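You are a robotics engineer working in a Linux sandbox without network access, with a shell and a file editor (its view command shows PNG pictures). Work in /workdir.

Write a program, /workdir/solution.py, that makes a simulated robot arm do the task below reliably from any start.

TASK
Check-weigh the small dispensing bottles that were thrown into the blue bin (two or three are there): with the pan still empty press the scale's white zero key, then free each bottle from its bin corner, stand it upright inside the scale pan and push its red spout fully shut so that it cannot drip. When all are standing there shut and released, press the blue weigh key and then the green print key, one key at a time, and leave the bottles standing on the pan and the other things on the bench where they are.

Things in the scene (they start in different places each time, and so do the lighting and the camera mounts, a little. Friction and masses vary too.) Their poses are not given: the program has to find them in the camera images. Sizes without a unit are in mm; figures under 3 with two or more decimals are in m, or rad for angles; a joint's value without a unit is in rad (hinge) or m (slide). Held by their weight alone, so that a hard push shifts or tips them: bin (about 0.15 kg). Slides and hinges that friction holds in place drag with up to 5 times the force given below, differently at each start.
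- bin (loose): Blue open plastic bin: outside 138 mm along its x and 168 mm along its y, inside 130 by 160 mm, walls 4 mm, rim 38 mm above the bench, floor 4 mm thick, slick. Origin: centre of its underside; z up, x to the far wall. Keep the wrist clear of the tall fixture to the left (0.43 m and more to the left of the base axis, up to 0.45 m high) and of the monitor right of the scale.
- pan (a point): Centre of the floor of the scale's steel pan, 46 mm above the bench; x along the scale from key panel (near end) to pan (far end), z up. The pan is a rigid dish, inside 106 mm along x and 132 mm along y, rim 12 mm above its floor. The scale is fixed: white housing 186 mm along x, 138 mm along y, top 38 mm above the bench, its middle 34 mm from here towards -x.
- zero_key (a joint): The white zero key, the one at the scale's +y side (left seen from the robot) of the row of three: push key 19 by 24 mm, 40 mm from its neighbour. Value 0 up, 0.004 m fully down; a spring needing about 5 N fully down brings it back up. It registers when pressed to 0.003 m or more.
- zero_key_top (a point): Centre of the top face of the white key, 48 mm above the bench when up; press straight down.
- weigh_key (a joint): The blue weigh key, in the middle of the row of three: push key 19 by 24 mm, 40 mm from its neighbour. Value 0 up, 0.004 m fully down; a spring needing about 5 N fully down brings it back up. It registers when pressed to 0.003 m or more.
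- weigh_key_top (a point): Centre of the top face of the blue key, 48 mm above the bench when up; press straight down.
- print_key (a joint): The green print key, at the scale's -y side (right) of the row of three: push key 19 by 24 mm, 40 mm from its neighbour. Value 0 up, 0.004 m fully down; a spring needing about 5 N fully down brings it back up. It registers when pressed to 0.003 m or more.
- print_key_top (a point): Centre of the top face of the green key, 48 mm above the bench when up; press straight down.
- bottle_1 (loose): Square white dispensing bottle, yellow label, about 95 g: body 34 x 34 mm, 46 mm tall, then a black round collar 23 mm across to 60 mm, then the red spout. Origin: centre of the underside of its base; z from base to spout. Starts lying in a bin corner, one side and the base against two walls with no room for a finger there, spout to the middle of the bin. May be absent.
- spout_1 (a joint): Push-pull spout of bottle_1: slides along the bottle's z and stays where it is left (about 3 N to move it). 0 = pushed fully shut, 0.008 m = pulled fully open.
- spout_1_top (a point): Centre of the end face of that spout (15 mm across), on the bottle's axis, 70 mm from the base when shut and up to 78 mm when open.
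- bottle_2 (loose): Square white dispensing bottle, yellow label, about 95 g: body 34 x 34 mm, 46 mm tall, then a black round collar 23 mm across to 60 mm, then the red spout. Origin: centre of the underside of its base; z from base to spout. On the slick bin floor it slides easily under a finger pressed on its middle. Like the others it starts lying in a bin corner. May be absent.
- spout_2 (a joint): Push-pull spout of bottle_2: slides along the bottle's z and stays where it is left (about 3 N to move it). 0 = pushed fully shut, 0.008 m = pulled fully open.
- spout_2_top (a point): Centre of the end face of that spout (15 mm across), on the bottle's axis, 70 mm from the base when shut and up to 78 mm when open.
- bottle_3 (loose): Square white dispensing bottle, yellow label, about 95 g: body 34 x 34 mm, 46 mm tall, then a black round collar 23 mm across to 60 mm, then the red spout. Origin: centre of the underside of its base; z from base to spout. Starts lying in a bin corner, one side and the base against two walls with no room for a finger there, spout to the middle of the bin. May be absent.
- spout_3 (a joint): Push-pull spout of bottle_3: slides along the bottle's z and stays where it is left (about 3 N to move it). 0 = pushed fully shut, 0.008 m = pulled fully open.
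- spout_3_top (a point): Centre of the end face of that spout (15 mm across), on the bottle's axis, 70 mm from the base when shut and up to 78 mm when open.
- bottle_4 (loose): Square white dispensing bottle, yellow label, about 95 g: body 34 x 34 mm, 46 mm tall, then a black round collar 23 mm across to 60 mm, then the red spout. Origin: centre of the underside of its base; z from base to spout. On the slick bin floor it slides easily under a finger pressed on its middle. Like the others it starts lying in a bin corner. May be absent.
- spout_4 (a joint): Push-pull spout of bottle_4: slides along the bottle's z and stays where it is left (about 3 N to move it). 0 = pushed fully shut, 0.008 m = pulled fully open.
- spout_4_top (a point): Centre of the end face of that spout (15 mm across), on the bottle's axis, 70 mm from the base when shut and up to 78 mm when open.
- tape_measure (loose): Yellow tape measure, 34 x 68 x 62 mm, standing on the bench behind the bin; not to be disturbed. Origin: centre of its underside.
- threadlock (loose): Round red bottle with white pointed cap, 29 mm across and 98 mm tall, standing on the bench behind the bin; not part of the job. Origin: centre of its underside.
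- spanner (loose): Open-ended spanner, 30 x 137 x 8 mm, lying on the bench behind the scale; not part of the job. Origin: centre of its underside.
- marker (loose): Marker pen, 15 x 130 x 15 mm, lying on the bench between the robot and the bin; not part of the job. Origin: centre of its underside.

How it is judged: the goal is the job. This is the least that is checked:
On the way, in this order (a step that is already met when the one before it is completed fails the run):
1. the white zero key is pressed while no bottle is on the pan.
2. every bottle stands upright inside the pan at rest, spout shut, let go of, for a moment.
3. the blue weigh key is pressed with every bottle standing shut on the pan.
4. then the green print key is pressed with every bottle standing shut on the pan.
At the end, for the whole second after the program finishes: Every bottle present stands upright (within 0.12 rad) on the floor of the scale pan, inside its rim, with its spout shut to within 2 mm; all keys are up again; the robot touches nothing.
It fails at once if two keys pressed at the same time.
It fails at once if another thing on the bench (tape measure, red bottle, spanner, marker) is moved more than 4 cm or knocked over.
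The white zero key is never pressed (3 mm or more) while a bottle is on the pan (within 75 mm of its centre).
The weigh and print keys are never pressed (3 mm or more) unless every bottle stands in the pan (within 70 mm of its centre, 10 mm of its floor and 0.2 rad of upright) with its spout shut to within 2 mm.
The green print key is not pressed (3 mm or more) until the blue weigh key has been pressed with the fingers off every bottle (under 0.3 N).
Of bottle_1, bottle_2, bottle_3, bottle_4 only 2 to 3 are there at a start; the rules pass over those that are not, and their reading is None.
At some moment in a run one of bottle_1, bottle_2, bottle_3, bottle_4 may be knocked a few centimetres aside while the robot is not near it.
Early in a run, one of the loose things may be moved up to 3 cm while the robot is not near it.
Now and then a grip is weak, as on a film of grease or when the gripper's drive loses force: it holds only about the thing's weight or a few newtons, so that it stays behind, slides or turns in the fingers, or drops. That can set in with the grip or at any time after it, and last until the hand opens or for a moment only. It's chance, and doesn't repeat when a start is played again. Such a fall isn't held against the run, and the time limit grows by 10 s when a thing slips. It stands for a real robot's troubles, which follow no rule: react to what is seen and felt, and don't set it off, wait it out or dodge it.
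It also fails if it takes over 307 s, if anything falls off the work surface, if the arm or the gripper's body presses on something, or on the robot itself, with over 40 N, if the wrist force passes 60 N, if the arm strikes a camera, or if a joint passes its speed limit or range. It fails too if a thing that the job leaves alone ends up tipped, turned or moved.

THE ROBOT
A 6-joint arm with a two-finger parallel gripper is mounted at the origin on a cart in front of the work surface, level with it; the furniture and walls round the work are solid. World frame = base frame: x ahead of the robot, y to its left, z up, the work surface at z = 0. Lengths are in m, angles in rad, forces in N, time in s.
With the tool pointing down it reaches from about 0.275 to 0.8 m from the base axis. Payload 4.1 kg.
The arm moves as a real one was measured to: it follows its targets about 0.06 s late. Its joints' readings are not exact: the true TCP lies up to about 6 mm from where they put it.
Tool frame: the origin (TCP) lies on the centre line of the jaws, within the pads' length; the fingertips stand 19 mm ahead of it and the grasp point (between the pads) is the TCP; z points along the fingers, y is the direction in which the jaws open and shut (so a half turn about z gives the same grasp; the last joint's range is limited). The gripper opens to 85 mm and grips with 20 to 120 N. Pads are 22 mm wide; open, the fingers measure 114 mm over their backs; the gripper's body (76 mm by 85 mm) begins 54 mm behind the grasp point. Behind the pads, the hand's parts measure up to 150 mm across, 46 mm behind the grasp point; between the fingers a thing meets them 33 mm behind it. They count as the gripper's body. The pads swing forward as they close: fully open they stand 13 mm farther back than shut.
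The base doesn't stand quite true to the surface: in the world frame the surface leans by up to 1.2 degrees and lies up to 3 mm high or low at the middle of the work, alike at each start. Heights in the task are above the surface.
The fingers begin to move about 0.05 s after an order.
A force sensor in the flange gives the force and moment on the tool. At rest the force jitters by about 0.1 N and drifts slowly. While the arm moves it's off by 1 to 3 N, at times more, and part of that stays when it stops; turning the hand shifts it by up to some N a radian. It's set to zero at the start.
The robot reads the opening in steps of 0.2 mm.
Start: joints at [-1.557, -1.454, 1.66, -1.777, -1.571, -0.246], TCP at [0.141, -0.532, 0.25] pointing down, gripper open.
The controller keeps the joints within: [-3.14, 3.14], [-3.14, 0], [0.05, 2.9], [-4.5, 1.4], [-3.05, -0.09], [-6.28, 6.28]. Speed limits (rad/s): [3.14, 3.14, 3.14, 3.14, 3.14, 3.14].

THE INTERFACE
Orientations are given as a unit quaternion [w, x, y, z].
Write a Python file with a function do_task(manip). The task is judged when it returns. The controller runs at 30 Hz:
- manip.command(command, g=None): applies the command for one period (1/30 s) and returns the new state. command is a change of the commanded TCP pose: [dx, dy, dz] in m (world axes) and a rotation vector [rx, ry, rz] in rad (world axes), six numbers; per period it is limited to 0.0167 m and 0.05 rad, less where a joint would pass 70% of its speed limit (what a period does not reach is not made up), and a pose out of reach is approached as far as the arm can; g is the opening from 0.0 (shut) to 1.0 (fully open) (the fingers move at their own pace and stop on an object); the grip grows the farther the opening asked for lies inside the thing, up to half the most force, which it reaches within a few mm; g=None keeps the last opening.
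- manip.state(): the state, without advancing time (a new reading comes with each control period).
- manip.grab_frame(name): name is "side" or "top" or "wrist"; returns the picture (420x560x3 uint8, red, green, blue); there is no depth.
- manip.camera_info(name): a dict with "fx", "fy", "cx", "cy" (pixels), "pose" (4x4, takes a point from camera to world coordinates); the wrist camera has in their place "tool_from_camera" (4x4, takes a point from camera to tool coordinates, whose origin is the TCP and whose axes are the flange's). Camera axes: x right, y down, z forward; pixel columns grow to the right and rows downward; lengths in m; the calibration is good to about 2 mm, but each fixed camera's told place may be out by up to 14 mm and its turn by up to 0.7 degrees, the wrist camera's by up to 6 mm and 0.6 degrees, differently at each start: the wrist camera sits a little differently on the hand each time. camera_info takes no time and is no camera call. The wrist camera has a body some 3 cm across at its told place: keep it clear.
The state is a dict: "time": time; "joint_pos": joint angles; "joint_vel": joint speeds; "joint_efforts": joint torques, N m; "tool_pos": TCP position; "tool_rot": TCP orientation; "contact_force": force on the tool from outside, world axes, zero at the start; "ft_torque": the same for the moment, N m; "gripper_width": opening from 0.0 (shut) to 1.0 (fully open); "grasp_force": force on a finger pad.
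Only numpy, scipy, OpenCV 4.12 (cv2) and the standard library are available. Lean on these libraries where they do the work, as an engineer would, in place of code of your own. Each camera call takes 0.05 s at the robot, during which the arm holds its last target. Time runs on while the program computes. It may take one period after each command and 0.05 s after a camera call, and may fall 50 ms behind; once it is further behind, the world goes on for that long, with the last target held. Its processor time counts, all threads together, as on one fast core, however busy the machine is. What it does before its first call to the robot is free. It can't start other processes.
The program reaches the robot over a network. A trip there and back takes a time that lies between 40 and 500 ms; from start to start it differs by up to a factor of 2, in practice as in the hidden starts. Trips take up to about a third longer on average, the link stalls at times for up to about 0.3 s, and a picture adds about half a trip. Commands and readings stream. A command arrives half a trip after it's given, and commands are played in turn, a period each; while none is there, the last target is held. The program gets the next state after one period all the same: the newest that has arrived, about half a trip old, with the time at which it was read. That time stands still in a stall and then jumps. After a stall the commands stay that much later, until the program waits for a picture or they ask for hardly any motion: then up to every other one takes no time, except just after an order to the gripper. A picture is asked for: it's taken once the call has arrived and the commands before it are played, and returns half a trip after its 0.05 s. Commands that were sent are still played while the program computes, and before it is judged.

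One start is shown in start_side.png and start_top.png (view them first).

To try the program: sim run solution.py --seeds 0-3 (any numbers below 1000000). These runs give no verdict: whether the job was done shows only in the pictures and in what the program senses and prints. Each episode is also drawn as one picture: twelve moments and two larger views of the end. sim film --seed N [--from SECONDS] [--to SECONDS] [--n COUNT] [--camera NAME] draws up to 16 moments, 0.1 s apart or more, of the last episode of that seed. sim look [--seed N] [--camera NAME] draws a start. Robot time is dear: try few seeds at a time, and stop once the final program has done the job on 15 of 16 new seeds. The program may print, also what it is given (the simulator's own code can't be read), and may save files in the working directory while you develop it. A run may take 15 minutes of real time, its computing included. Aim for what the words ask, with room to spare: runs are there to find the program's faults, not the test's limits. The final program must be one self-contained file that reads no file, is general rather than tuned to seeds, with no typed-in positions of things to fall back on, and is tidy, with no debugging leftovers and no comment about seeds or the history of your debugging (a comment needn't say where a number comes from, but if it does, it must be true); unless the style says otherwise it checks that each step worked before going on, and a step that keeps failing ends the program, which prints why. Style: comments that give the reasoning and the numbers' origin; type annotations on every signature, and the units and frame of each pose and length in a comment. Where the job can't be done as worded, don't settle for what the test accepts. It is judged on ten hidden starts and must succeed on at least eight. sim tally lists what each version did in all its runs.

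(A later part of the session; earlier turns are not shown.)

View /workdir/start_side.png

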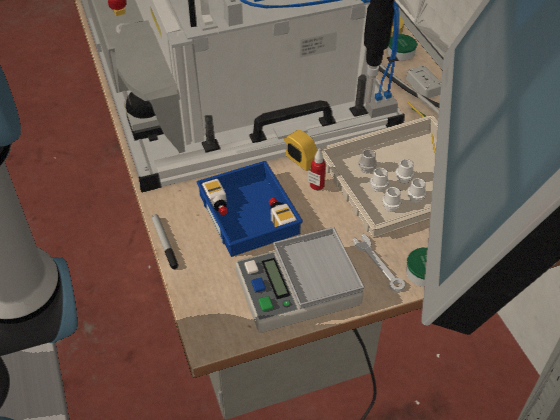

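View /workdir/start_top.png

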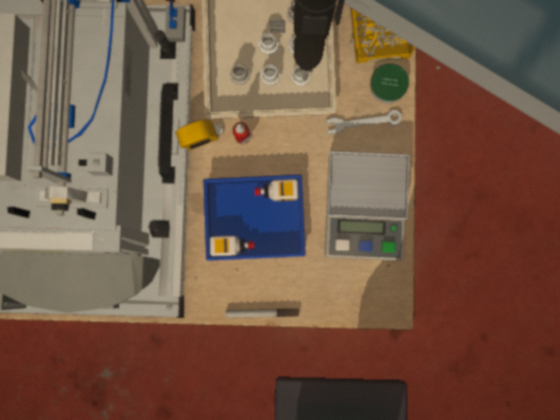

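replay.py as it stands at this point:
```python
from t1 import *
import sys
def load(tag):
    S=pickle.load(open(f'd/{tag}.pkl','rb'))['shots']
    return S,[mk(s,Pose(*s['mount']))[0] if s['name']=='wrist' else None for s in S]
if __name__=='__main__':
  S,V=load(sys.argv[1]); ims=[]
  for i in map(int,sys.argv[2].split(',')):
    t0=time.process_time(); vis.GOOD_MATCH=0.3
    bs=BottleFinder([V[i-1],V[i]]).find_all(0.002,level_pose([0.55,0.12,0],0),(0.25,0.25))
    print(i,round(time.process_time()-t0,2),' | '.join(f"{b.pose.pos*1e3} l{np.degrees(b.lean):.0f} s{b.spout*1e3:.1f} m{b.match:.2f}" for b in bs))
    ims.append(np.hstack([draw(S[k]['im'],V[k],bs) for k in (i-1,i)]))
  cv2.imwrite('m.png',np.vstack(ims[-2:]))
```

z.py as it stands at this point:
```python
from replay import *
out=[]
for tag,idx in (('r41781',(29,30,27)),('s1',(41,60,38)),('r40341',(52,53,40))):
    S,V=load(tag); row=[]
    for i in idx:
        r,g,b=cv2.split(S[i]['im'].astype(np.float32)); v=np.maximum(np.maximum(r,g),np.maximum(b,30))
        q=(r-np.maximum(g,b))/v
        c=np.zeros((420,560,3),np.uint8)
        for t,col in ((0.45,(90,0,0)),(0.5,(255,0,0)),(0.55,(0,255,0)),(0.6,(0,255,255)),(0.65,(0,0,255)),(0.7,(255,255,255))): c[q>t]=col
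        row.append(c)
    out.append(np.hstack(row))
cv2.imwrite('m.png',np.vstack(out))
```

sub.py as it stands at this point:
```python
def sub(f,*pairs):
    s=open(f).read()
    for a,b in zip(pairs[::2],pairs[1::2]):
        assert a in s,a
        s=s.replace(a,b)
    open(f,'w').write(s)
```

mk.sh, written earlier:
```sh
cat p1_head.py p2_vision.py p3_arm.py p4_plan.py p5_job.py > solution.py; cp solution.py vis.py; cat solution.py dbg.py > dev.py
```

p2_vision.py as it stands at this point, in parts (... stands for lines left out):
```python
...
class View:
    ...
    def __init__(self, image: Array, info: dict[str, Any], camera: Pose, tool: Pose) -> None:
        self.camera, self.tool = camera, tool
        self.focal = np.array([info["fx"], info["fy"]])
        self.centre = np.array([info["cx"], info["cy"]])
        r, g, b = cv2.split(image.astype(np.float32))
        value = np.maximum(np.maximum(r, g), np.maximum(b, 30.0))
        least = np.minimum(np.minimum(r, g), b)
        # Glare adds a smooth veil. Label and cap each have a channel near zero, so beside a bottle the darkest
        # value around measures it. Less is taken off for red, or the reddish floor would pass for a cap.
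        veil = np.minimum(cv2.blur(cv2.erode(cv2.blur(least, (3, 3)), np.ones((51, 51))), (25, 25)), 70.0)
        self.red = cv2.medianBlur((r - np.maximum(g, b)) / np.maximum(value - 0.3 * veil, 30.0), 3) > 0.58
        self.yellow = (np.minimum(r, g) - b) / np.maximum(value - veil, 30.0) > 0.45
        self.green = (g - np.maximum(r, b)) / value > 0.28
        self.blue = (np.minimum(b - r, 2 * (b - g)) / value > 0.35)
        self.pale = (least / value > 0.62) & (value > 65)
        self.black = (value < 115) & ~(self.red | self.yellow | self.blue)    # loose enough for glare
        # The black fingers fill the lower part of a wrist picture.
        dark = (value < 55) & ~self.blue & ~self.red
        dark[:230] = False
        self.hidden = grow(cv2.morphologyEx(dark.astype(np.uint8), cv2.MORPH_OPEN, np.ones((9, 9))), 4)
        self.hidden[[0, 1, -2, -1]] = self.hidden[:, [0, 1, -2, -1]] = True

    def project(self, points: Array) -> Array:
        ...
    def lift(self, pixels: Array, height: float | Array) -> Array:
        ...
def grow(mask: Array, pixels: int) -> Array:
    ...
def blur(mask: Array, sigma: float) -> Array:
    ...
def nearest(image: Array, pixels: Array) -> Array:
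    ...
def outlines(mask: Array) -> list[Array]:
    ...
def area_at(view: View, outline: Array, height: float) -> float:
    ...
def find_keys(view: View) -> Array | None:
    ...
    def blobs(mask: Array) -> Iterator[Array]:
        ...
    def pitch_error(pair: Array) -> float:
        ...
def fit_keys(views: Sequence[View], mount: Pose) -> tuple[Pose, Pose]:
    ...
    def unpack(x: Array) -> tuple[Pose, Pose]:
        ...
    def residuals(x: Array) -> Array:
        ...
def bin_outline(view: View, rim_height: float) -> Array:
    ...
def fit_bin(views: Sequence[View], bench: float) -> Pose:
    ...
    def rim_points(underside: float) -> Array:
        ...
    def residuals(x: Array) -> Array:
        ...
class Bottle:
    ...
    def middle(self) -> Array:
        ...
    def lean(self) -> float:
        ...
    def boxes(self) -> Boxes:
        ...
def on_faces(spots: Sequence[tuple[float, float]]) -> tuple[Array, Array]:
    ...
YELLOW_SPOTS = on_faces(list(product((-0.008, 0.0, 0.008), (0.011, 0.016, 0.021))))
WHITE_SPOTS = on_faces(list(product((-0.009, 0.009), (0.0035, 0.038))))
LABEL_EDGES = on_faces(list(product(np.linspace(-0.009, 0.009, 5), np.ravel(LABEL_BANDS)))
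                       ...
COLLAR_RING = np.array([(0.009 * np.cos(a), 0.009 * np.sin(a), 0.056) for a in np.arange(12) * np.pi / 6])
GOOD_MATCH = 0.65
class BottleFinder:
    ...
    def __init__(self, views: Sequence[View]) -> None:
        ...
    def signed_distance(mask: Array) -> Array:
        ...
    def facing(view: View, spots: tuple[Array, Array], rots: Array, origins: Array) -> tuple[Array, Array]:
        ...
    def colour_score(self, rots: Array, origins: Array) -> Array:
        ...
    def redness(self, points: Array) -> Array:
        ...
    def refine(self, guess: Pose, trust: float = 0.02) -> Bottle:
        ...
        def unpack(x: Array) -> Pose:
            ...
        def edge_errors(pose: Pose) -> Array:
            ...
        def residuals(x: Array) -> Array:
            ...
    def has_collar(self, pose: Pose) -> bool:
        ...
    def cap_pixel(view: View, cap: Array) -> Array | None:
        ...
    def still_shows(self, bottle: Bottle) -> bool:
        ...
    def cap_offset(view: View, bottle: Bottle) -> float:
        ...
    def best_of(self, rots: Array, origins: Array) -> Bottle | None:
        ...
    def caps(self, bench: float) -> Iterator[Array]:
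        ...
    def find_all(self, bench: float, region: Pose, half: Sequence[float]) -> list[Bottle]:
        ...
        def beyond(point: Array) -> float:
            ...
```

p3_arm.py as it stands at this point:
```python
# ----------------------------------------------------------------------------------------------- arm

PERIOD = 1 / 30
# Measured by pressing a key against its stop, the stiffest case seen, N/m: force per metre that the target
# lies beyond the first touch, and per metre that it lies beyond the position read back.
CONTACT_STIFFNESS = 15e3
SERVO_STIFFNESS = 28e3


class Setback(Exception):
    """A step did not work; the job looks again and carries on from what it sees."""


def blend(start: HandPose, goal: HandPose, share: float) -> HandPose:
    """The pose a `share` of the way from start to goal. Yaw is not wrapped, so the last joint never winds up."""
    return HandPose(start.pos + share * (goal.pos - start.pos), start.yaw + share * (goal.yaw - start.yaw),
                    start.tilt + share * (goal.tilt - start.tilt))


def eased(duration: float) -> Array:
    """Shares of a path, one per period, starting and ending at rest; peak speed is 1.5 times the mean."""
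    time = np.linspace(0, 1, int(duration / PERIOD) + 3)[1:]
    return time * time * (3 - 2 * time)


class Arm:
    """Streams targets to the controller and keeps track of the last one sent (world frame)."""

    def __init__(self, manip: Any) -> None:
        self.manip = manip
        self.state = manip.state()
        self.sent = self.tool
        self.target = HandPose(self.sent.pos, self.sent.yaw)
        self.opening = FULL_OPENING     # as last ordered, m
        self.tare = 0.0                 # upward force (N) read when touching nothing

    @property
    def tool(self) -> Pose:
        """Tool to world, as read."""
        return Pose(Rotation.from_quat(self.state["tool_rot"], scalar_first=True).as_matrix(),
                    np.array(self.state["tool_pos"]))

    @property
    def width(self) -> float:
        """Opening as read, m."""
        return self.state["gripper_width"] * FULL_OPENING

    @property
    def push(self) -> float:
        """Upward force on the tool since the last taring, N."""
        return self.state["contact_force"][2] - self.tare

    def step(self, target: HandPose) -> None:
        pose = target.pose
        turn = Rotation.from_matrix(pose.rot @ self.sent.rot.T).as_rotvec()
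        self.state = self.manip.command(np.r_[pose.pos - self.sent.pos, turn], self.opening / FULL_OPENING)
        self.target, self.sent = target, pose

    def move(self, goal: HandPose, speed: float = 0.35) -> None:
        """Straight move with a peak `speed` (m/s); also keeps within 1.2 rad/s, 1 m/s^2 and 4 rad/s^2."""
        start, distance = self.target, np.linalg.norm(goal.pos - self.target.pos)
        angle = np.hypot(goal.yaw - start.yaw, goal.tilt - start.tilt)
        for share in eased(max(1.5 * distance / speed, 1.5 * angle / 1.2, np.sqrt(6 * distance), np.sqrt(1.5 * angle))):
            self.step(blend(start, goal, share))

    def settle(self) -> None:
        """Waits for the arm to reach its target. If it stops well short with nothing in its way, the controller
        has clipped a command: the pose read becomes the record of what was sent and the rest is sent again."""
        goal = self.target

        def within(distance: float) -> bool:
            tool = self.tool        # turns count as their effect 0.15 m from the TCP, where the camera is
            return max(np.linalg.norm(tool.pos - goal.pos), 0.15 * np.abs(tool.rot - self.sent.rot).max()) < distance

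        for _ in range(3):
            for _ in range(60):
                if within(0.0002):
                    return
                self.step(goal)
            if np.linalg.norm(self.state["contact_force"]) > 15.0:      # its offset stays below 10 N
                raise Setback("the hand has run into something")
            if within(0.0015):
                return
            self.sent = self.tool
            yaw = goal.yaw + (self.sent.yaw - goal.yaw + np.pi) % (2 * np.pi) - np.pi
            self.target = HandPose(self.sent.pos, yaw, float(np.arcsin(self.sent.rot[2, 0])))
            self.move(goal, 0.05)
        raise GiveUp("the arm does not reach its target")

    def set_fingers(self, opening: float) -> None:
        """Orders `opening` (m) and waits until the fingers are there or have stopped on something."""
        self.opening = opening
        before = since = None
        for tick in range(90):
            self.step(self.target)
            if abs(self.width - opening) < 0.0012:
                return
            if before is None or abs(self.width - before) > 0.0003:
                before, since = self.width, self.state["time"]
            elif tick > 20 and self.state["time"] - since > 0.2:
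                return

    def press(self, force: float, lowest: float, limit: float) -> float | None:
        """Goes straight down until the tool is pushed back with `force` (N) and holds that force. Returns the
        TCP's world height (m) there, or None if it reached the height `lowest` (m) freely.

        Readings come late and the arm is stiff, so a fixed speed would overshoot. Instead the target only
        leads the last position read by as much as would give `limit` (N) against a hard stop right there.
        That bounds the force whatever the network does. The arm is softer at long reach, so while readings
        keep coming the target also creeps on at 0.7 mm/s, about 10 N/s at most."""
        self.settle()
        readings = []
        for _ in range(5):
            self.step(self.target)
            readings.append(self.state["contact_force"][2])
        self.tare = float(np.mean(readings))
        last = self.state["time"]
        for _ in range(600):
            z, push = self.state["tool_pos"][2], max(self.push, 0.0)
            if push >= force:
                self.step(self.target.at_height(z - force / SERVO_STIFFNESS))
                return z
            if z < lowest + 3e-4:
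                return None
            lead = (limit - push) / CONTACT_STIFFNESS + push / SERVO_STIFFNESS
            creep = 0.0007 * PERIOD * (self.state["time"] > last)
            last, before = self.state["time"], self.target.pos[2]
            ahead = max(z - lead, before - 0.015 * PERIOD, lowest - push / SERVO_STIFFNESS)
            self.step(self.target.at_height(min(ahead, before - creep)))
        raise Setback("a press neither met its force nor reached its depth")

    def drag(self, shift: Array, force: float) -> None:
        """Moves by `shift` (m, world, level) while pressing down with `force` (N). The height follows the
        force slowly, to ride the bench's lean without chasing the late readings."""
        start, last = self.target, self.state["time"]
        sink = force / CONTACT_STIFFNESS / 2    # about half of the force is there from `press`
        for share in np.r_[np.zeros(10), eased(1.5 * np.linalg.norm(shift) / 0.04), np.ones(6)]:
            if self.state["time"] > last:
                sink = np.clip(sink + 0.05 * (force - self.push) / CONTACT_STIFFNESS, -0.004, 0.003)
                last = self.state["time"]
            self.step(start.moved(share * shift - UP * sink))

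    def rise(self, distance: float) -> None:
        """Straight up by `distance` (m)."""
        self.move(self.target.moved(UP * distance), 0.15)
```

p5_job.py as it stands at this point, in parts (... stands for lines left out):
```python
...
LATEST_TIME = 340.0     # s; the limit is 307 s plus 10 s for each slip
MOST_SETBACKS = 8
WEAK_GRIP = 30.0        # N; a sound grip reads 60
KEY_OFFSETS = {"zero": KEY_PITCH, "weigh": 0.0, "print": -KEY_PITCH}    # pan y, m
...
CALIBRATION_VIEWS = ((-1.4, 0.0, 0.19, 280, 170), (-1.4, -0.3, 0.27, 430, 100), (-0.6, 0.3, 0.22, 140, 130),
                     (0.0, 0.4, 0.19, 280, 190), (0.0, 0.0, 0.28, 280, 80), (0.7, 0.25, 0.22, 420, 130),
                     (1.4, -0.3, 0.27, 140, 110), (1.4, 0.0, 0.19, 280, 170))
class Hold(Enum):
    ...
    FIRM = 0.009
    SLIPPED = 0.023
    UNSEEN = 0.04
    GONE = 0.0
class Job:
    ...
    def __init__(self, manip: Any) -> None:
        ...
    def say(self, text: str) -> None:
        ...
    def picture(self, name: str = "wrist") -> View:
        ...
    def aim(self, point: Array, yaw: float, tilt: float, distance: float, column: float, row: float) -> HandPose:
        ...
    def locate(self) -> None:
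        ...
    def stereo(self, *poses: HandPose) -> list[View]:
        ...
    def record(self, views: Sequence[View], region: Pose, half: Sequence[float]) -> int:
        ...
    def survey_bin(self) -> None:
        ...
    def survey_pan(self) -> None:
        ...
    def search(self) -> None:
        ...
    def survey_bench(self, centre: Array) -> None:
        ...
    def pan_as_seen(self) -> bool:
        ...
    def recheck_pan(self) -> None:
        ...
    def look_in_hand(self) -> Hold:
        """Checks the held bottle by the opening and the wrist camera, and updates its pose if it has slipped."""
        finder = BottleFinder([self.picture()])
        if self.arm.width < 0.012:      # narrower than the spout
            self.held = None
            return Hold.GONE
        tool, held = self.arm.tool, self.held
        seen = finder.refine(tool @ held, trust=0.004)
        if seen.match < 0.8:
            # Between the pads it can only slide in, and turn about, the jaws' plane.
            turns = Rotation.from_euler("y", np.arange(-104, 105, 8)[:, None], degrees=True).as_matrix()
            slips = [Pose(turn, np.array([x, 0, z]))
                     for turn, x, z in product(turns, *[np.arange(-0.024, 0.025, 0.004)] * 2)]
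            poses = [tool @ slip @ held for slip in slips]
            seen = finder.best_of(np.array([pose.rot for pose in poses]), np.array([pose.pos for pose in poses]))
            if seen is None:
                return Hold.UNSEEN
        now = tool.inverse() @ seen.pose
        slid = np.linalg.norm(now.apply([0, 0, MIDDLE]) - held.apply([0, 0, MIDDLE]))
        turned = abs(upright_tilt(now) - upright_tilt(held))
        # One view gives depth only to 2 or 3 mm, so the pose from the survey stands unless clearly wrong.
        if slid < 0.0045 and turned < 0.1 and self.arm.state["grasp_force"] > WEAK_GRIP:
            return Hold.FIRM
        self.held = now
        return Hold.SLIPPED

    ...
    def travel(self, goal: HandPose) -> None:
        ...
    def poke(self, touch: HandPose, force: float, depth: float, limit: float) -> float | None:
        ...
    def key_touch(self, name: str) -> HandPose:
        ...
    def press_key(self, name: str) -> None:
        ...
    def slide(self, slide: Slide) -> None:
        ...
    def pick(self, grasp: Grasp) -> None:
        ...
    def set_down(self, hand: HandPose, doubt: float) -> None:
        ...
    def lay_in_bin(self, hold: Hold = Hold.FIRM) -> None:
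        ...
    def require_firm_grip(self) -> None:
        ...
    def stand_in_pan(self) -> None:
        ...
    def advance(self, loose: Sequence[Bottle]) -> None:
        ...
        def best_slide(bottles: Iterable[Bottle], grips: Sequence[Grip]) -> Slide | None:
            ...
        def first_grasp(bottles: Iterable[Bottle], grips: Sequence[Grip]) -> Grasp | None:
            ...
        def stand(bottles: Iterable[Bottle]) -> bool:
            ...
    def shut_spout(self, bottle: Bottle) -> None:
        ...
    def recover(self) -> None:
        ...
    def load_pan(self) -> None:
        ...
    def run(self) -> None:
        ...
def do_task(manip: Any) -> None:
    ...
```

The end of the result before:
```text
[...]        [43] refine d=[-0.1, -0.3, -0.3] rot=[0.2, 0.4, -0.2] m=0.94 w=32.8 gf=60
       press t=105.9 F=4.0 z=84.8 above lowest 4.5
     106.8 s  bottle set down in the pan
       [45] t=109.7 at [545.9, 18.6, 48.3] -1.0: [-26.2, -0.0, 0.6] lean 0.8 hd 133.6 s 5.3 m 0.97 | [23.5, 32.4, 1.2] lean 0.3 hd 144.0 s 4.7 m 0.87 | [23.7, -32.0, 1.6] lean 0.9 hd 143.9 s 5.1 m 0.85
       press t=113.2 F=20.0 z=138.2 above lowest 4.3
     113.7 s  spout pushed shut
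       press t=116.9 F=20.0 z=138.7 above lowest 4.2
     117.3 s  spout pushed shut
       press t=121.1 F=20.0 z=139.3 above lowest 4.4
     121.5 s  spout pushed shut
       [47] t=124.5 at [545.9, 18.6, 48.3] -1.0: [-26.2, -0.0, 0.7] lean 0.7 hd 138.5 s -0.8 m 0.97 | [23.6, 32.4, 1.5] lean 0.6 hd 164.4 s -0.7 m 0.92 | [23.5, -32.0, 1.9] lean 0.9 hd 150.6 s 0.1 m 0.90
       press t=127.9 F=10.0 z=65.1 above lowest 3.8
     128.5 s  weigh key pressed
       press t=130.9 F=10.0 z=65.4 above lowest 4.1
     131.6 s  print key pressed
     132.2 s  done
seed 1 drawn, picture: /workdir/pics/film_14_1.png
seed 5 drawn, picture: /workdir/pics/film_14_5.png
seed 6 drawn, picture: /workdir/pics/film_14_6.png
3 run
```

```bash
cd /workdir; cat > z.py <<'E'
from replay import *
np.set_printoptions(precision=2)
for tag in ('r41060','r39104','r39520'):
    L=pickle.load(open(f'd/{tag}.pkl','rb'))['log']; _,u=np.unique(L[:,0],return_index=True); L=L[u]
    v=np.abs(L[3:,13:]-L[:-3,13:])/(L[3:,0]-L[:-3,0])[:,None]/3.14; print(v.max(0)); 
    k=np.where(v.max(1)>0.55)[0]; print([(round(L[i,0],1),int(v[i].argmax())) for i in k[::3]])
out=[]
for tag,idx in (('r39104',(43,44,46,31)),('r41060',(51,52,54,16))):
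    S,V=load(tag); a=[];b=[]
    for i in idx:
        im=S[i]['im'][190:390,230:400,::-1].copy(); m=im.copy(); m[V[i].yellow[190:390,230:400]]=(255,0,255); m[V[i].hidden[190:390,230:400]]=(0,100,0)
        a.append(cv2.resize(im,None,fx=2.5,fy=2.5)); b.append(cv2.resize(m,None,fx=2.5,fy=2.5))
    out+=[np.hstack(a),np.hstack(b)]
cv2.imwrite('m.png',np.vstack(out))
E
python3 z.py
```

View /workdir/m.png

```text
[0.34 0.33 0.36 0.68 0.35 0.53]
[(np.float64(80.4), 3), (np.float64(80.5), 3), (np.float64(80.6), 3), (np.float64(80.7), 3), (np.float64(130.8), 3), (np.float64(130.9), 3), (np.float64(131.0), 3)]
[0.37 0.33 0.35 0.65 0.36 0.48]
[(np.float64(44.8), 3), (np.float64(44.9), 3), (np.float64(45.0), 3)]
[0.37 0.29 0.35 0.58 0.36 0.5 ]
[(np.float64(46.1), 3), (np.float64(46.2), 3)]
```

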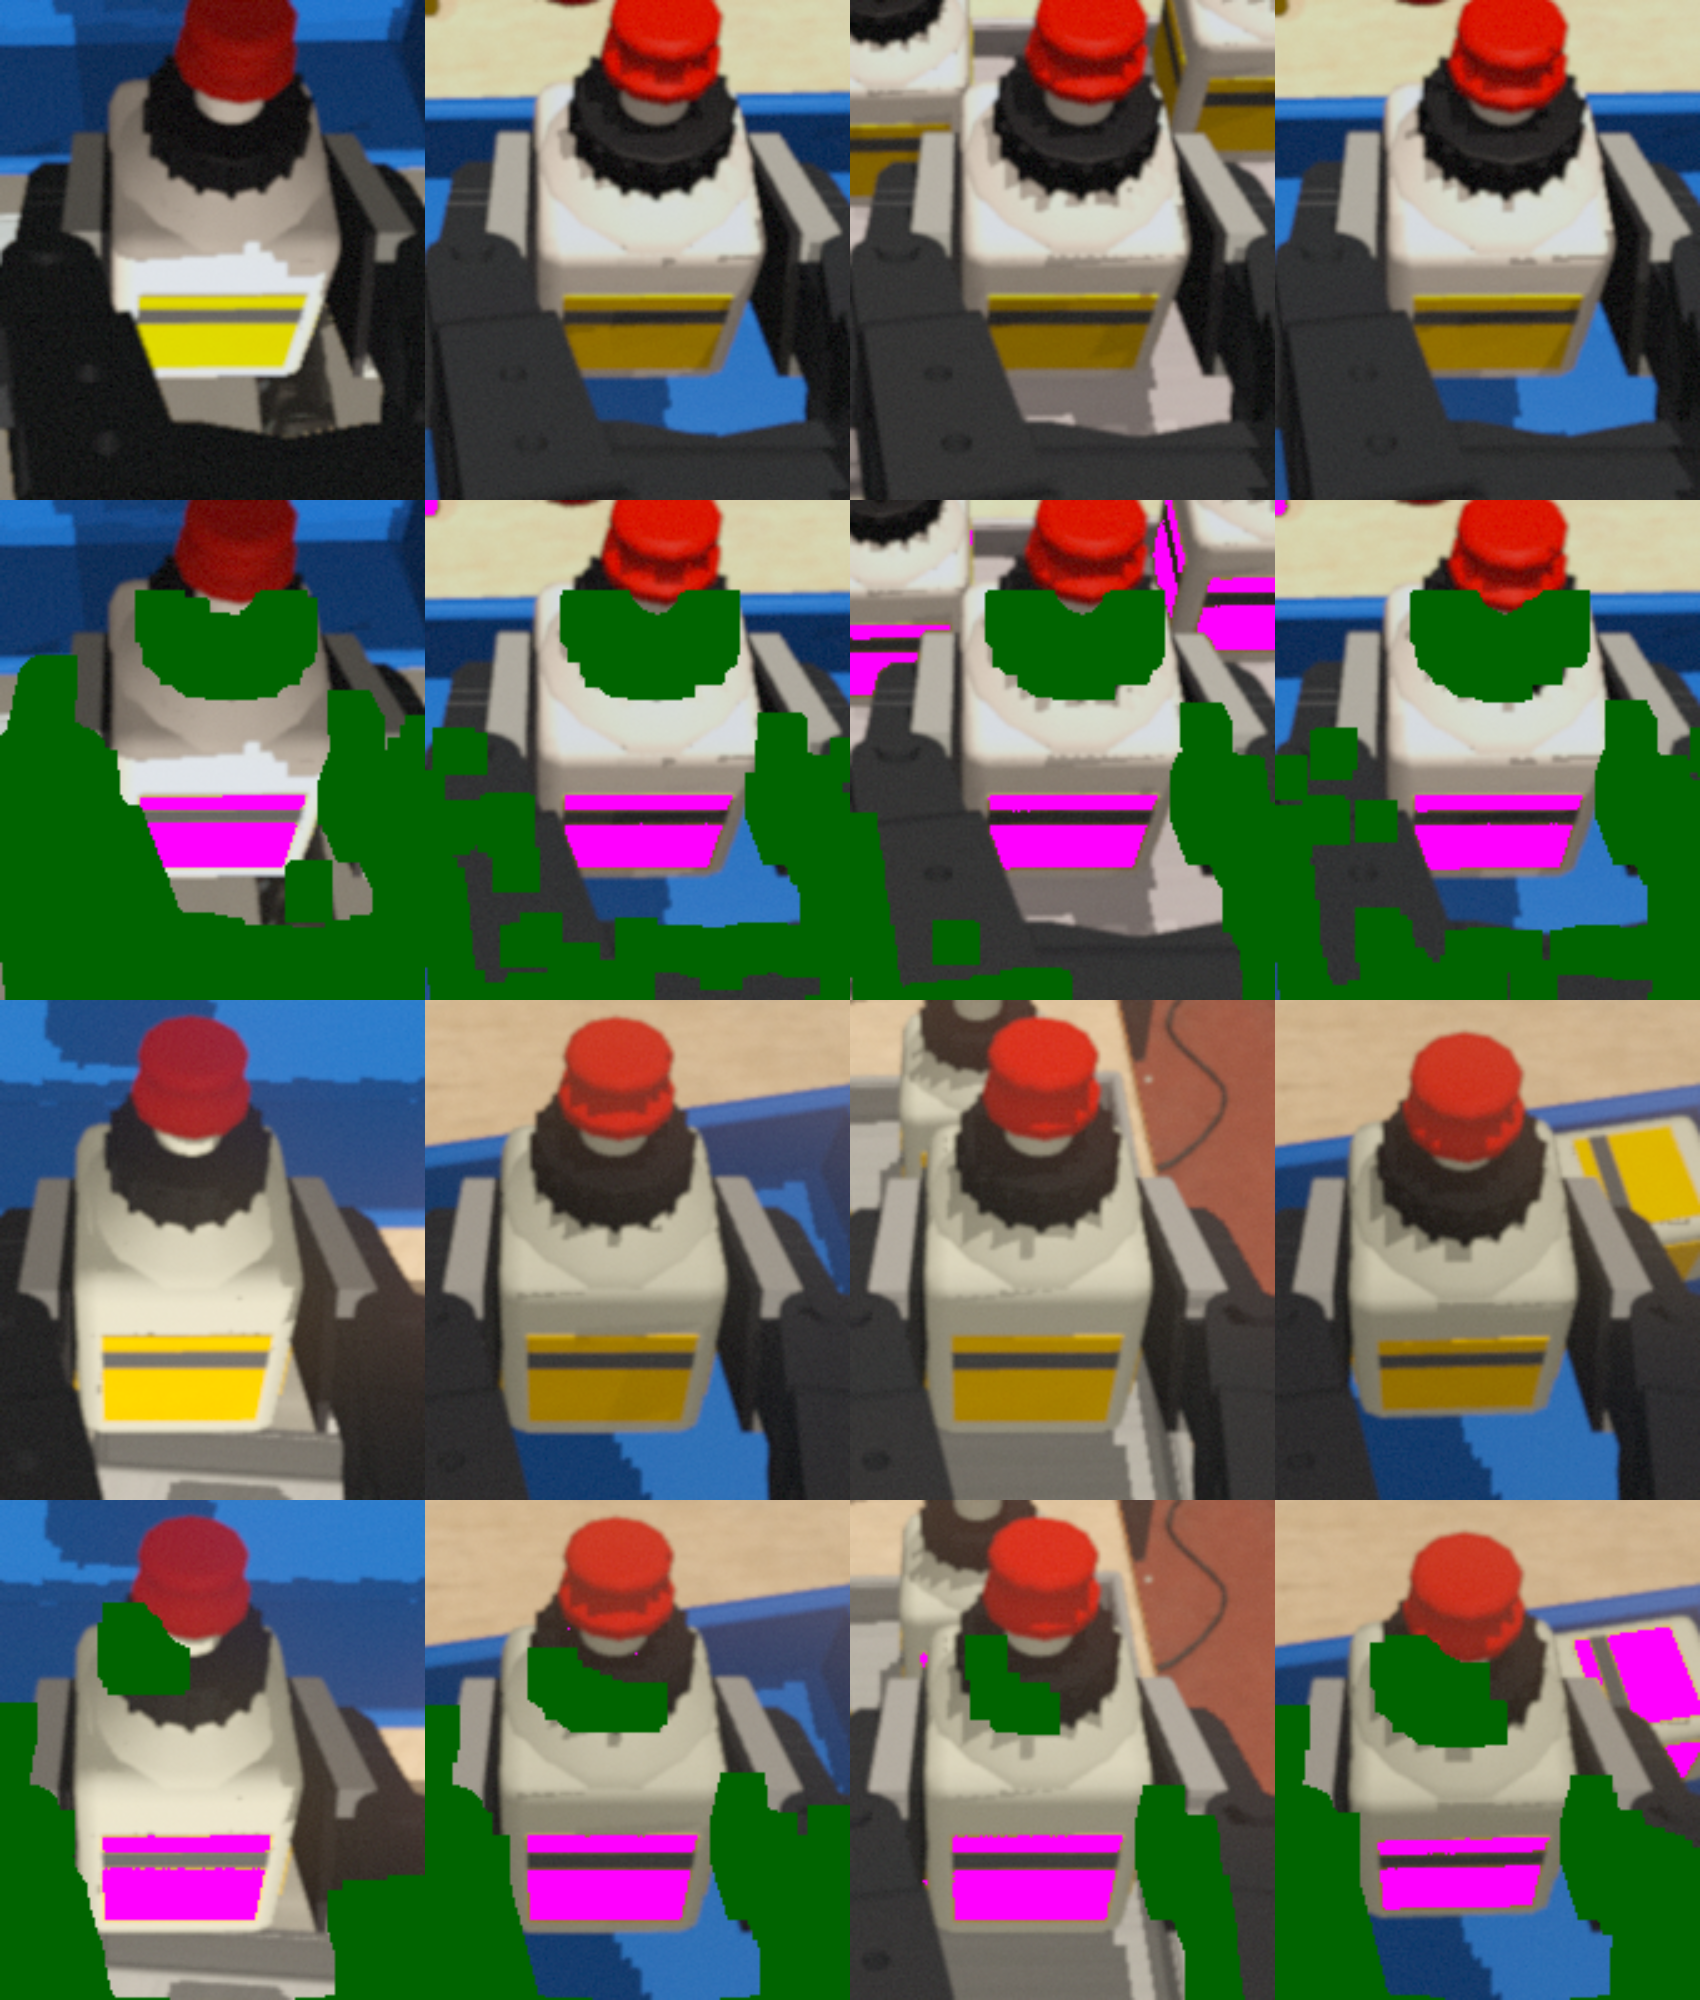

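```bash
cd /workdir; python3 - <<'E'
from sub import sub
sub('p2_vision.py',"dark = (value < 55) & ~self.blue & ~self.red","dark = self.black & (value < 80)")
sub('p3_arm.py',"""        for share in eased(max(1.5 * distance / speed, 1.5 * angle / 1.2, np.sqrt(6 * distance), np.sqrt(1.5 * angle))):
""","""        duration = max(1.5 * distance / speed, 1.5 * angle / 1.2, np.sqrt(6 * distance), np.sqrt(1.5 * angle))
        if min(start.tilt, goal.tilt) > 0.5:    # folded near the base, joint 4 turns about three times as far
            duration = max(duration, 3.5 * abs(goal.tilt - start.tilt))
        for share in eased(duration):
""")
s=open('p5_job.py').read()
a=s.index("        tool, held = self.arm.tool, self.held"); b=s.index("    # Acting")
s=s[:a]+'''        tool, held = self.arm.tool, self.held
        expected = Bottle(tool @ held, self.held_spout, 0.0)
        seen = finder.refine(expected.pose, trust=0.004)
        # The cap is close to the camera and shows any slip across the line of sight; depth needs the label.
        sunk = seen.match > 0.8 and np.linalg.norm(seen.middle - expected.middle) > 0.007
        if finder.still_shows(expected) and not sunk:
            return Hold.FIRM if self.arm.state["grasp_force"] > WEAK_GRIP else Hold.SLIPPED
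        if seen.match < 0.8:
            # Between the pads it can only slide in, and turn about, the jaws' plane.
            turns = Rotation.from_euler("y", np.arange(-104, 105, 8)[:, None], degrees=True).as_matrix()
            slips = [Pose(turn, np.array([x, 0, z]))
                     for turn, x, z in product(turns, *[np.arange(-0.024, 0.025, 0.004)] * 2)]
            poses = [tool @ slip @ held for slip in slips]
            seen = finder.best_of(np.array([pose.rot for pose in poses]), np.array([pose.pos for pose in poses]))
            if seen is None:
                return Hold.UNSEEN
        self.held = tool.inverse() @ seen.pose
        return Hold.SLIPPED

'''+s[b:]
open('p5_job.py','w').write(s)
sub('dbg.py',"class _M:","_wrap(BottleFinder,'still_shows',lambda s,r,b:print('   cap offset',_f([1e3*s.cap_offset(v,b) for v in s.views])))\n_wrap(Job,'look_in_hand',lambda s,r:r is Hold.FIRM or print('   hold',r,s.held and round(np.degrees(upright_tilt(s.held)))))\nclass _M:")
E
cat > hook.py <<'E'
def hook(j):
    cmd=j.manip.command; st=dict(n=0,k=0,was=False,done=False); mode=MODES[int(abs(j.info['top']['pose'][0,3])*1e5)]; print('mode',mode)
    def command(c,g=None):
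        h=j.held is not None
        if h and not st['was']: st['n']+=1
        st['was']=h; t=j.arm.target
        if h and not st['done'] and st['n']==mode[1]:
            y=j.scene.pan.inverse().apply(t.pos)[1]
            if {'gap':y<0.13,'rim':y<0.075,'turn':t.tilt>0.2,'turn2':t.tilt>0.7,'pan':y<0.05,'loose':t.pos[2]>0.06}[mode[0]]: st['done']=True; st['k']=30 if mode[0]!='loose' else mode[2]
        if st['k']>0: st['k']-=1; g=0.6 if mode[0]!='loose' else mode[3]
        return cmd(c,g)
    j.manip.command=command
E
sh mk.sh; (cat dev.py hook.py; echo "MODES={41781:('gap',1),41451:('pan',2),39520:('turn',1)}") > inj.py; sim run inj.py --seeds 3,4,6 | grep -v 'side check True' | grep -v ' drag'
```

```text
seed 3: ran (132.77 s, 1.38 s of it while the program computed)
  peaks (forces smoothed over 0.04 s; joint_speed as a share of its limit): {'wrist_N': 21.27, 'joint_speed': 0.52}
  printed:
    r41781
    mode ('gap', 1)
       press t=16.5 F=10.0 z=65.5 above lowest 3.4
      17.1 s  zero key pressed
       [11] t=19.3 at [506.6, 203.9, 1.4] -4.6: [46.8, -78.3, 23.1] lean 90.6 hd 90.2 s 7.4 m 0.99 | [-47.5, -78.0, 21.8] lean 90.6 hd 89.7 s 6.1 m 0.99
      19.3 s  2 bottles in the bin
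      19.3 s  sliding a bottle by 30 mm
       press t=22.7 F=4.0 z=59.8 above lowest 3.6
       [13] t=28.1 at [506.6, 203.9, 1.4] -4.6: [-47.4, -78.0, 21.9] lean 90.6 hd 89.7 s 6.1 m 0.99 | [17.3, -73.3, 22.6] lean 90.3 hd 90.2 s 7.3 m 0.99
       cap offset [inf, inf]
       cap offset [0.1, 0.0]
      28.1 s  gripping a bottle with the hand tilted -30 degrees
       [14] refine d=[-0.3, 0.3, -0.4] rot=[-0.4, -0.7, 0.5] m=0.97 w=46.1 gf=0
       press t=33.7 F=8.0 z=None above lowest None
       [15] refine d=[0.2, 0.0, -0.5] rot=[-0.9, -0.4, 0.8] m=0.95 w=32.8 gf=61
       cap offset [0.4]
       [16] refine d=[0.1, -0.0, -0.5] rot=[-0.6, -0.7, 0.8] m=0.95 w=32.8 gf=61
       cap offset [0.6]
       [17] refine d=[-4.4, -0.7, -7.7] rot=[-0.0, 0.0, -0.0] m=0.00 w=50.9 gf=0
       cap offset [inf]
       hold Hold.UNSEEN 60
       press t=48.7 F=4.0 z=None above lowest None
      49.8 s  setback: the bottle could not be stood as it was held and was put back
       [19] t=53.6 at [505.8, 206.4, 1.4] -3.7: [-47.6, -41.8, 20.9] lean 89.0 hd 90.3 s 5.8 m 0.99
       cap offset [inf, inf]
       cap offset [inf, inf]
       [21] t=56.3 at [589.6, 14.8, 49.1] 4.2: 
       [23] t=58.1 at [589.6, 14.8, 49.1] 4.2: 
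       [25] t=60.5 at [505.8, 206.3, 1.4] -3.7: [-48.5, -42.0, 21.3] lean 89.8 hd 89.5 s 6.2 m 0.99
       cap offset [0.3, 0.1]
       [27] t=62.7 at [547.7, 110.6, 25.2] 0.0: [-92.4, 57.9, -4.8] lean 86.0 hd 86.7 s 5.0 m 0.99
       [29] t=64.8 at [505.8, 206.4, 31.4] 0.0: [-50.4, -38.8, -9.6] lean 89.1 hd 86.9 s 5.9 m 0.99
       [31] t=67.1 at [457.7, 60.6, 25.2] 0.0: [-2.9, 107.6, -3.6] lean 87.2 hd 86.5 s 5.9 m 0.99
       [33] t=69.6 at [617.7, 110.6, 25.2] 0.0: [35.8, 21.9, -21.5] lean 1.2 hd 154.8 s 6.1 m 0.98
      69.6 s  gripping a bottle with the hand tilted 0 degrees
       [34] refine d=[-0.5, 0.1, -0.5] rot=[-0.5, 0.9, -0.3] m=0.93 w=46.1 gf=0
       press t=74.8 F=8.0 z=None above lowest None
       [35] refine d=[-0.2, 0.1, -1.1] rot=[-0.4, 1.5, -0.1] m=0.95 w=32.3 gf=63
       cap offset [1.5]
       [36] refine d=[-0.2, 0.1, -1.3] rot=[-0.5, 1.2, -0.5] m=0.95 w=32.3 gf=62
       cap offset [1.5]
       press t=79.6 F=4.0 z=100.6 above lowest 4.5
      80.5 s  bottle set down in the pan
       [38] t=83.5 at [589.6, 14.8, 49.1] 4.2: [24.7, -32.3, 1.3] lean 0.8 hd 152.3 s 6.2 m 0.98
       cap offset [0.2, 0.1]
       [40] t=86.0 at [505.8, 206.3, 1.4] -3.7: [-48.2, -42.1, 21.7] lean 89.9 hd 89.8 s 6.1 m 0.99
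       cap offset [0.1, 0.2]
      86.1 s  sliding a bottle by 36 mm
       press t=89.8 F=4.0 z=58.0 above lowest 2.9
       [43] t=95.6 at [506.2, 206.1, 1.4] -3.6: [-13.5, -52.0, 22.0] lean 90.6 hd 89.7 s 6.4 m 0.99
       cap offset [inf, inf]
      95.8 s  gripping a bottle with the hand tilted -25 degrees
       [45] refine d=[0.2, 0.4, -1.2] rot=[-1.0, -0.7, 0.3] m=0.97 w=46.1 gf=0
       press t=101.2 F=8.0 z=None above lowest None
       [46] refine d=[0.3, -0.1, -0.5] rot=[-0.4, -0.4, 0.6] m=0.96 w=32.9 gf=61
       cap offset [0.7]
       [47] refine d=[0.2, -0.1, -0.6] rot=[-0.2, -0.5, 0.6] m=0.89 w=32.9 gf=60
       cap offset [0.8]
       [49] refine d=[0.2, -0.1, -0.6] rot=[-0.4, -0.5, 0.7] m=0.96 w=32.9 gf=60
       cap offset [0.8]
       press t=109.0 F=4.0 z=85.3 above lowest 4.2
     109.9 s  bottle set down in the pan
       [51] t=113.3 at [589.6, 14.8, 49.1] 4.2: [24.5, -32.3, 1.4] lean 0.8 hd 146.3 s 6.3 m 0.98 | [23.0, 32.5, 0.6] lean 0.6 hd 119.9 s 4.9 m 0.98
       cap offset [0.3, 0.5]
       cap offset [2.4, 1.9]
       press t=116.9 F=20.0 z=139.9 above lowest 4.5
     117.3 s  spout pushed shut
       press t=120.6 F=20.0 z=139.3 above lowest 4.6
     121.1 s  spout pushed shut
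       [53] t=123.9 at [589.6, 14.8, 49.1] 4.2: [22.9, 32.4, 0.7] lean 0.6 hd 116.3 s -0.5 m 0.98 | [24.7, -32.4, 1.2] lean 0.9 hd 150.0 s 0.4 m 0.98
       cap offset [0.3, 0.3]
       cap offset [0.7, 0.5]
       press t=127.2 F=10.0 z=65.8 above lowest 3.8
     127.8 s  weigh key pressed
       press t=130.1 F=10.0 z=66.2 above lowest 4.2
     130.7 s  print key pressed
     131.4 s  done
seed 4: ran (148.49 s, 0.82 s of it while the program computed)
  peaks (forces smoothed over 0.04 s; joint_speed as a share of its limit): {'wrist_N': 23.63, 'joint_speed': 0.54}
  printed:
    r41451
    mode ('pan', 2)
       press t=17.3 F=10.0 z=65.3 above lowest 3.6
      17.9 s  zero key pressed
       [11] t=20.2 at [553.3, 224.0, 1.6] -6.8: [-47.2, -77.7, 21.4] lean 89.6 hd 89.6 s 6.1 m 0.99 | [49.0, -78.1, 22.8] lean 90.3 hd 91.5 s 8.1 m 0.97
      20.2 s  2 bottles in the bin
      20.2 s  sliding a bottle by 30 mm
       press t=23.6 F=4.0 z=58.9 above lowest 3.7
       [13] t=29.1 at [553.2, 223.9, 1.7] -6.8: [-16.6, -72.4, 21.8] lean 89.4 hd 90.0 s 5.8 m 0.99 | [47.7, -77.7, 22.9] lean 89.8 hd 90.7 s 7.7 m 0.98
       cap offset [inf, inf]
       cap offset [0.5, 0.3]
      29.1 s  gripping a bottle with the hand tilted -25 degrees
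       [14] refine d=[-0.3, -0.2, -0.6] rot=[-0.1, -0.1, 0.6] m=0.97 w=46.1 gf=0
       press t=35.6 F=8.0 z=None above lowest None
       [15] refine d=[0.0, -0.2, -0.3] rot=[-0.6, -0.4, 0.7] m=0.96 w=32.8 gf=61
       cap offset [0.5]
       [16] refine d=[0.1, -0.3, -0.5] rot=[-0.5, -0.4, 0.3] m=0.96 w=32.8 gf=61
       cap offset [0.3]
       [17] refine d=[0.1, -0.3, -0.5] rot=[-0.4, -0.4, 0.7] m=0.96 w=32.8 gf=61
       cap offset [0.5]
       press t=43.5 F=4.0 z=86.2 above lowest 5.5
      44.4 s  bottle set down in the pan
       [19] t=47.8 at [580.3, 10.3, 48.7] -2.6: [22.9, -31.8, 1.5] lean 0.5 hd 136.4 s 5.0 m 0.98
       cap offset [1.7, 0.8]
       [21] t=50.3 at [553.2, 224.0, 1.7] -6.8: [47.5, -77.8, 23.0] lean 89.8 hd 90.5 s 7.8 m 0.99
       cap offset [0.3, 0.3]
      50.5 s  sliding a bottle by 35 mm
       press t=54.0 F=4.0 z=60.4 above lowest 3.5
       [24] t=59.8 at [553.2, 223.9, 1.7] -6.8: [12.4, -77.7, 21.9] lean 89.1 hd 90.0 s 7.7 m 0.99
       cap offset [inf, inf]
      59.9 s  gripping a bottle with the hand tilted -25 degrees
       [26] refine d=[-0.7, 0.2, -0.4] rot=[-0.5, -0.6, 0.4] m=0.97 w=46.1 gf=0
       press t=65.8 F=8.0 z=None above lowest None
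       [27] refine d=[0.1, -0.5, -0.7] rot=[0.3, 0.0, 0.5] m=0.92 w=32.9 gf=60
       cap offset [0.6]
       [28] refine d=[-0.2, -0.4, -0.6] rot=[-0.2, -1.2, 0.3] m=0.96 w=32.9 gf=60
       cap offset [0.5]
       [30] refine d=[-7.9, -0.0, -2.3] rot=[-6.3, 27.9, 4.9] m=0.00 w=50.9 gf=0
       cap offset [inf]
       hold Hold.UNSEEN 65
       press t=80.7 F=4.0 z=None above lowest None
      81.8 s  setback: the bottle could not be stood as it was held and was put back
       [32] t=85.7 at [553.3, 224.0, 1.7] -6.8: 
       cap offset [inf, inf]
       [34] t=88.7 at [580.3, 10.3, 48.7] -2.6: [23.0, -31.8, 1.5] lean 0.5 hd 128.7 s 5.2 m 0.98 | [11.6, 33.6, 17.7] lean 91.2 hd 171.3 s 8.2 m 0.97
       cap offset [0.1, 0.3]
      88.9 s  gripping a bottle with the hand tilted 0 degrees
       [36] refine d=[0.1, -0.4, -0.9] rot=[0.4, -1.4, 0.2] m=0.98 w=46.1 gf=0
       press t=95.9 F=8.0 z=None above lowest None
       [37] refine d=[0.2, -0.2, -1.3] rot=[-0.7, -1.7, 0.2] m=0.97 w=32.6 gf=62
       cap offset [0.2]
       press t=105.7 F=4.0 z=37.7 above lowest 3.0
       [39] t=110.0 at [553.2, 224.1, 1.7] -6.8: [-0.1, 22.2, 19.5] lean 85.4 hd -90.4 s 7.3 m 0.99
       cap offset [2.4, 0.9]
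     110.1 s  gripping a bottle with the hand tilted -30 degrees
       [41] refine d=[-1.1, -0.6, -0.1] rot=[0.0, 0.6, -0.4] m=0.97 w=46.1 gf=0
       press t=116.0 F=8.0 z=None above lowest None
       [42] refine d=[-0.7, -0.5, 0.0] rot=[0.6, 0.7, -0.0] m=0.95 w=32.8 gf=61
       cap offset [1.5]
       [43] refine d=[-0.8, -0.5, -0.1] rot=[0.5, 0.3, -0.2] m=0.95 w=32.8 gf=61
       cap offset [1.3]
       [45] refine d=[-1.0, -0.5, 0.0] rot=[0.7, 0.3, 0.0] m=0.95 w=32.8 gf=61
       cap offset [1.5]
       press t=123.7 F=4.0 z=86.8 above lowest 6.1
     124.6 s  bottle set down in the pan
       [47] t=127.7 at [580.3, 10.3, 48.7] -2.6: [22.9, -31.7, 1.5] lean 0.5 hd 128.9 s 5.2 m 0.98 | [23.1, 32.3, 1.2] lean 0.4 hd 103.1 s 6.8 m 0.98
       cap offset [0.1, 0.4]
       cap offset [2.2, 1.5]
       press t=131.3 F=20.0 z=139.8 above lowest 4.6
     131.8 s  spout pushed shut
       press t=135.9 F=20.0 z=139.3 above lowest 4.3
     136.3 s  spout pushed shut
       [49] t=139.3 at [580.3, 10.3, 48.7] -2.6: [23.0, -31.6, 1.5] lean 0.6 hd 149.7 s 0.3 m 0.98 | [23.4, 32.2, 1.0] lean 0.6 hd 124.3 s -0.7 m 0.98
       cap offset [0.2, 0.4]
       cap offset [0.8, 0.5]
       press t=142.5 F=10.0 z=65.6 above lowest 3.9
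     143.1 s  weigh key pressed
       press t=145.7 F=10.0 z=65.9 above lowest 4.2
     146.3 s  print key pressed
     147.1 s  done
seed 6: ran (162.14 s, 1.56 s of it while the program computed)
  peaks (forces smoothed over 0.04 s; joint_speed as a share of its limit): {'wrist_N': 23.69, 'joint_speed': 0.65}
  printed:
    r39520
    mode ('turn', 1)
       press t=17.7 F=10.0 z=64.7 above lowest 3.4
      18.3 s  zero key pressed
       [11] t=20.7 at [476.4, 213.3, 0.9] -3.0: [47.8, 78.6, 21.4] lean 89.2 hd -89.9 s 6.2 m 0.99 | [47.2, -77.9, 23.0] lean 90.2 hd 90.0 s 6.2 m 0.99 | [-47.0, 78.6, 19.5] lean 88.5 hd -90.6 s 6.1 m 0.99
      20.7 s  3 bottles in the bin
      20.7 s  sliding a bottle by 35 mm
       press t=24.6 F=4.0 z=59.4 above lowest 3.5
       [13] t=30.2 at [476.8, 214.7, 1.0] -2.3: [47.9, 79.2, 21.6] lean 89.6 hd -90.1 s 6.1 m 0.99 | [-47.6, 78.6, 19.7] lean 88.8 hd -90.3 s 6.1 m 0.99 | [13.0, -77.9, 22.6] lean 89.9 hd 90.5 s 6.1 m 0.99
       cap offset [3.2, 2.6]
       cap offset [inf, inf]
       cap offset [1.2, 0.5]
      30.2 s  gripping a bottle with the hand tilted -30 degrees
       [14] refine d=[-0.3, 0.1, -0.2] rot=[-0.0, -0.8, 0.9] m=0.97 w=46.1 gf=0
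       press t=36.3 F=8.0 z=None above lowest None
       [15] refine d=[0.3, -0.3, -0.3] rot=[0.1, -0.5, 0.7] m=0.95 w=32.8 gf=60
       cap offset [0.3]
       hold Hold.GONE None
      41.1 s  setback: the bottle has dropped
       [18] t=44.1 at [478.7, 216.1, 1.0] -1.5: [-9.1, -36.5, 21.6] lean 88.2 hd 19.8 s 6.9 m 0.99 | [45.8, 78.5, 21.6] lean 89.4 hd -88.3 s 6.2 m 0.99 | [-47.0, 78.4, 19.5] lean 88.5 hd -91.0 s 6.0 m 0.99
       cap offset [2.5, 2.7]
       cap offset [1.3, 1.6]
      44.1 s  sliding a bottle by 30 mm
       press t=47.8 F=4.0 z=58.7 above lowest 3.8
       [20] t=53.3 at [478.7, 216.1, 1.0] -1.5: [-9.2, -36.4, 21.6] lean 88.4 hd 19.8 s 7.0 m 0.99 | [16.4, 73.6, 21.2] lean 89.3 hd -88.8 s 6.1 m 0.99 | [-47.5, 78.4, 19.7] lean 88.5 hd -90.6 s 6.0 m 0.99
       cap offset [0.3, 0.7]
       cap offset [inf, inf]
       cap offset [0.2, 0.5]
      53.3 s  gripping a bottle with the hand tilted -30 degrees
       [21] refine d=[-0.4, -0.3, 0.2] rot=[0.5, 0.7, -0.1] m=0.97 w=46.1 gf=0
       press t=59.5 F=8.0 z=None above lowest None
       [22] refine d=[0.5, -0.4, -0.8] rot=[0.4, 0.8, 0.0] m=0.95 w=32.8 gf=61
       cap offset [1.3]
       [23] refine d=[0.1, -0.3, -0.4] rot=[0.2, 0.4, 0.1] m=0.94 w=32.8 gf=60
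       cap offset [1.4]
       [24] refine d=[0.1, -0.4, -0.5] rot=[0.6, 0.3, -0.0] m=0.94 w=32.8 gf=60
       cap offset [1.4]
       press t=67.5 F=4.0 z=85.8 above lowest 5.5
      68.4 s  bottle set down in the pan
       [26] t=71.7 at [545.9, 18.6, 48.3] -1.0: [23.9, -31.9, 1.5] lean 0.8 hd 152.7 s 5.1 m 0.98
       cap offset [1.4, 0.4]
       [28] t=74.0 at [478.7, 216.1, 1.0] -1.5: [-9.2, -36.5, 21.7] lean 88.5 hd 19.7 s 7.0 m 0.99 | [-47.4, 78.3, 20.1] lean 88.6 hd -90.7 s 6.0 m 0.99
       cap offset [0.6, 0.5]
       cap offset [0.2, 0.5]
      74.3 s  sliding a bottle by 35 mm
       press t=77.9 F=4.0 z=57.3 above lowest 3.5
       [31] t=83.5 at [478.7, 216.1, 0.9] -1.5: [-9.3, -36.5, 21.8] lean 88.6 hd 19.8 s 7.1 m 0.99 | [-12.2, 78.7, 20.9] lean 89.4 hd -90.9 s 6.3 m 0.99
       cap offset [0.2, 0.7]
       cap offset [inf, inf]
      83.7 s  gripping a bottle with the hand tilted -30 degrees
       [33] refine d=[-0.3, -0.8, -0.0] rot=[0.4, 0.5, -0.3] m=0.97 w=46.1 gf=0
       press t=89.7 F=8.0 z=None above lowest None
       [34] refine d=[3.5, -0.2, 4.0] rot=[-0.2, 2.7, 0.9] m=0.95 w=32.6 gf=66
       cap offset [1.9]
       [35] refine d=[-1.1, -1.1, -1.8] rot=[1.8, -11.2, 2.1] m=0.52 w=32.6 gf=66
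       cap offset [1.8]
       [37] refine d=[3.8, -0.4, 3.5] rot=[0.1, 3.0, 0.7] m=0.95 w=32.6 gf=66
       cap offset [1.8]
       press t=97.8 F=4.0 z=85.1 above lowest 4.9
      98.7 s  bottle set down in the pan
       [39] t=102.2 at [545.9, 18.6, 48.3] -1.0: [23.8, -31.9, 1.6] lean 0.7 hd 146.4 s 4.9 m 0.98 | [29.1, 32.2, 1.0] lean 0.4 hd 111.0 s 5.0 m 0.98
       cap offset [0.1, 0.3]
       cap offset [2.6, 2.6]
       [41] t=105.0 at [478.8, 216.3, 1.0] -1.6: [-9.2, -36.7, 21.7] lean 88.8 hd 19.7 s 7.2 m 0.99
       cap offset [0.8, 0.5]
     105.1 s  gripping a bottle with the hand tilted 0 degrees
       [43] refine d=[-0.1, -0.3, -0.1] rot=[-0.8, -0.2, 0.0] m=0.98 w=46.1 gf=0
       press t=109.9 F=8.0 z=None above lowest None
       [44] refine d=[0.7, -0.3, -0.6] rot=[0.1, -0.7, 0.7] m=0.97 w=32.9 gf=60
       cap offset [1.0]
       press t=116.3 F=4.0 z=30.2 above lowest 4.1
       [46] t=120.7 at [478.9, 216.4, 1.0] -1.6: [-0.5, 22.8, 20.9] lean 87.8 hd -90.3 s 6.2 m 0.99
       cap offset [0.9, 0.9]
     120.9 s  gripping a bottle with the hand tilted -30 degrees
       [48] refine d=[-0.4, -0.8, -0.1] rot=[0.2, 0.6, -0.2] m=0.97 w=46.1 gf=0
       press t=126.8 F=8.0 z=None above lowest None
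       [49] refine d=[0.0, -0.4, -0.0] rot=[0.5, 0.6, 0.2] m=0.94 w=32.8 gf=61
       cap offset [1.2]
       [50] refine d=[0.2, -0.5, -0.4] rot=[0.7, 0.1, 0.3] m=0.94 w=32.8 gf=61
       cap offset [1.3]
       [52] refine d=[0.0, -0.4, -0.2] rot=[0.5, 0.3, 0.3] m=0.94 w=32.8 gf=61
       cap offset [1.3]
       press t=135.0 F=4.0 z=85.1 above lowest 4.8
     135.9 s  bottle set down in the pan
       [54] t=139.1 at [545.9, 18.6, 48.3] -1.0: [-26.0, 0.1, 0.8] lean 0.7 hd 136.7 s 5.3 m 0.97 | [29.1, 32.5, 1.2] lean 0.3 hd 140.0 s 4.9 m 0.91 | [24.1, -32.3, 1.7] lean 1.2 hd 142.8 s 5.1 m 0.85
       cap offset [0.1, 0.3]
       cap offset [0.4, 0.3]
       cap offset [1.7, 1.6]
       press t=142.8 F=20.0 z=138.3 above lowest 4.2
     143.2 s  spout pushed shut
       press t=145.9 F=20.0 z=138.8 above lowest 4.3
     146.2 s  spout pushed shut
       press t=149.5 F=20.0 z=139.2 above lowest 4.3
     149.9 s  spout pushed shut
       [56] t=152.9 at [545.9, 18.6, 48.3] -1.0: [29.2, 32.1, 1.1] lean 0.6 hd 128.0 s -0.3 m 0.97 | [-25.9, 0.2, 0.6] lean 0.7 hd 144.6 s -0.7 m 0.97 | [24.0, -32.2, 1.7] lean 1.0 hd 146.2 s 0.2 m 0.91
       cap offset [0.8, 0.7]
       cap offset [0.3, 0.5]
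       cap offset [0.5, 0.2]
       press t=156.5 F=10.0 z=65.1 above lowest 3.8
     157.0 s  weigh key pressed
       press t=159.5 F=10.0 z=65.3 above lowest 4.0
     160.1 s  print key pressed
     160.8 s  done
seed 3 drawn, picture: /workdir/pics/film_17_3.png
seed 4 drawn, picture: /workdir/pics/film_17_4.png
seed 6 drawn, picture: /workdir/pics/film_17_6.png
3 run
```

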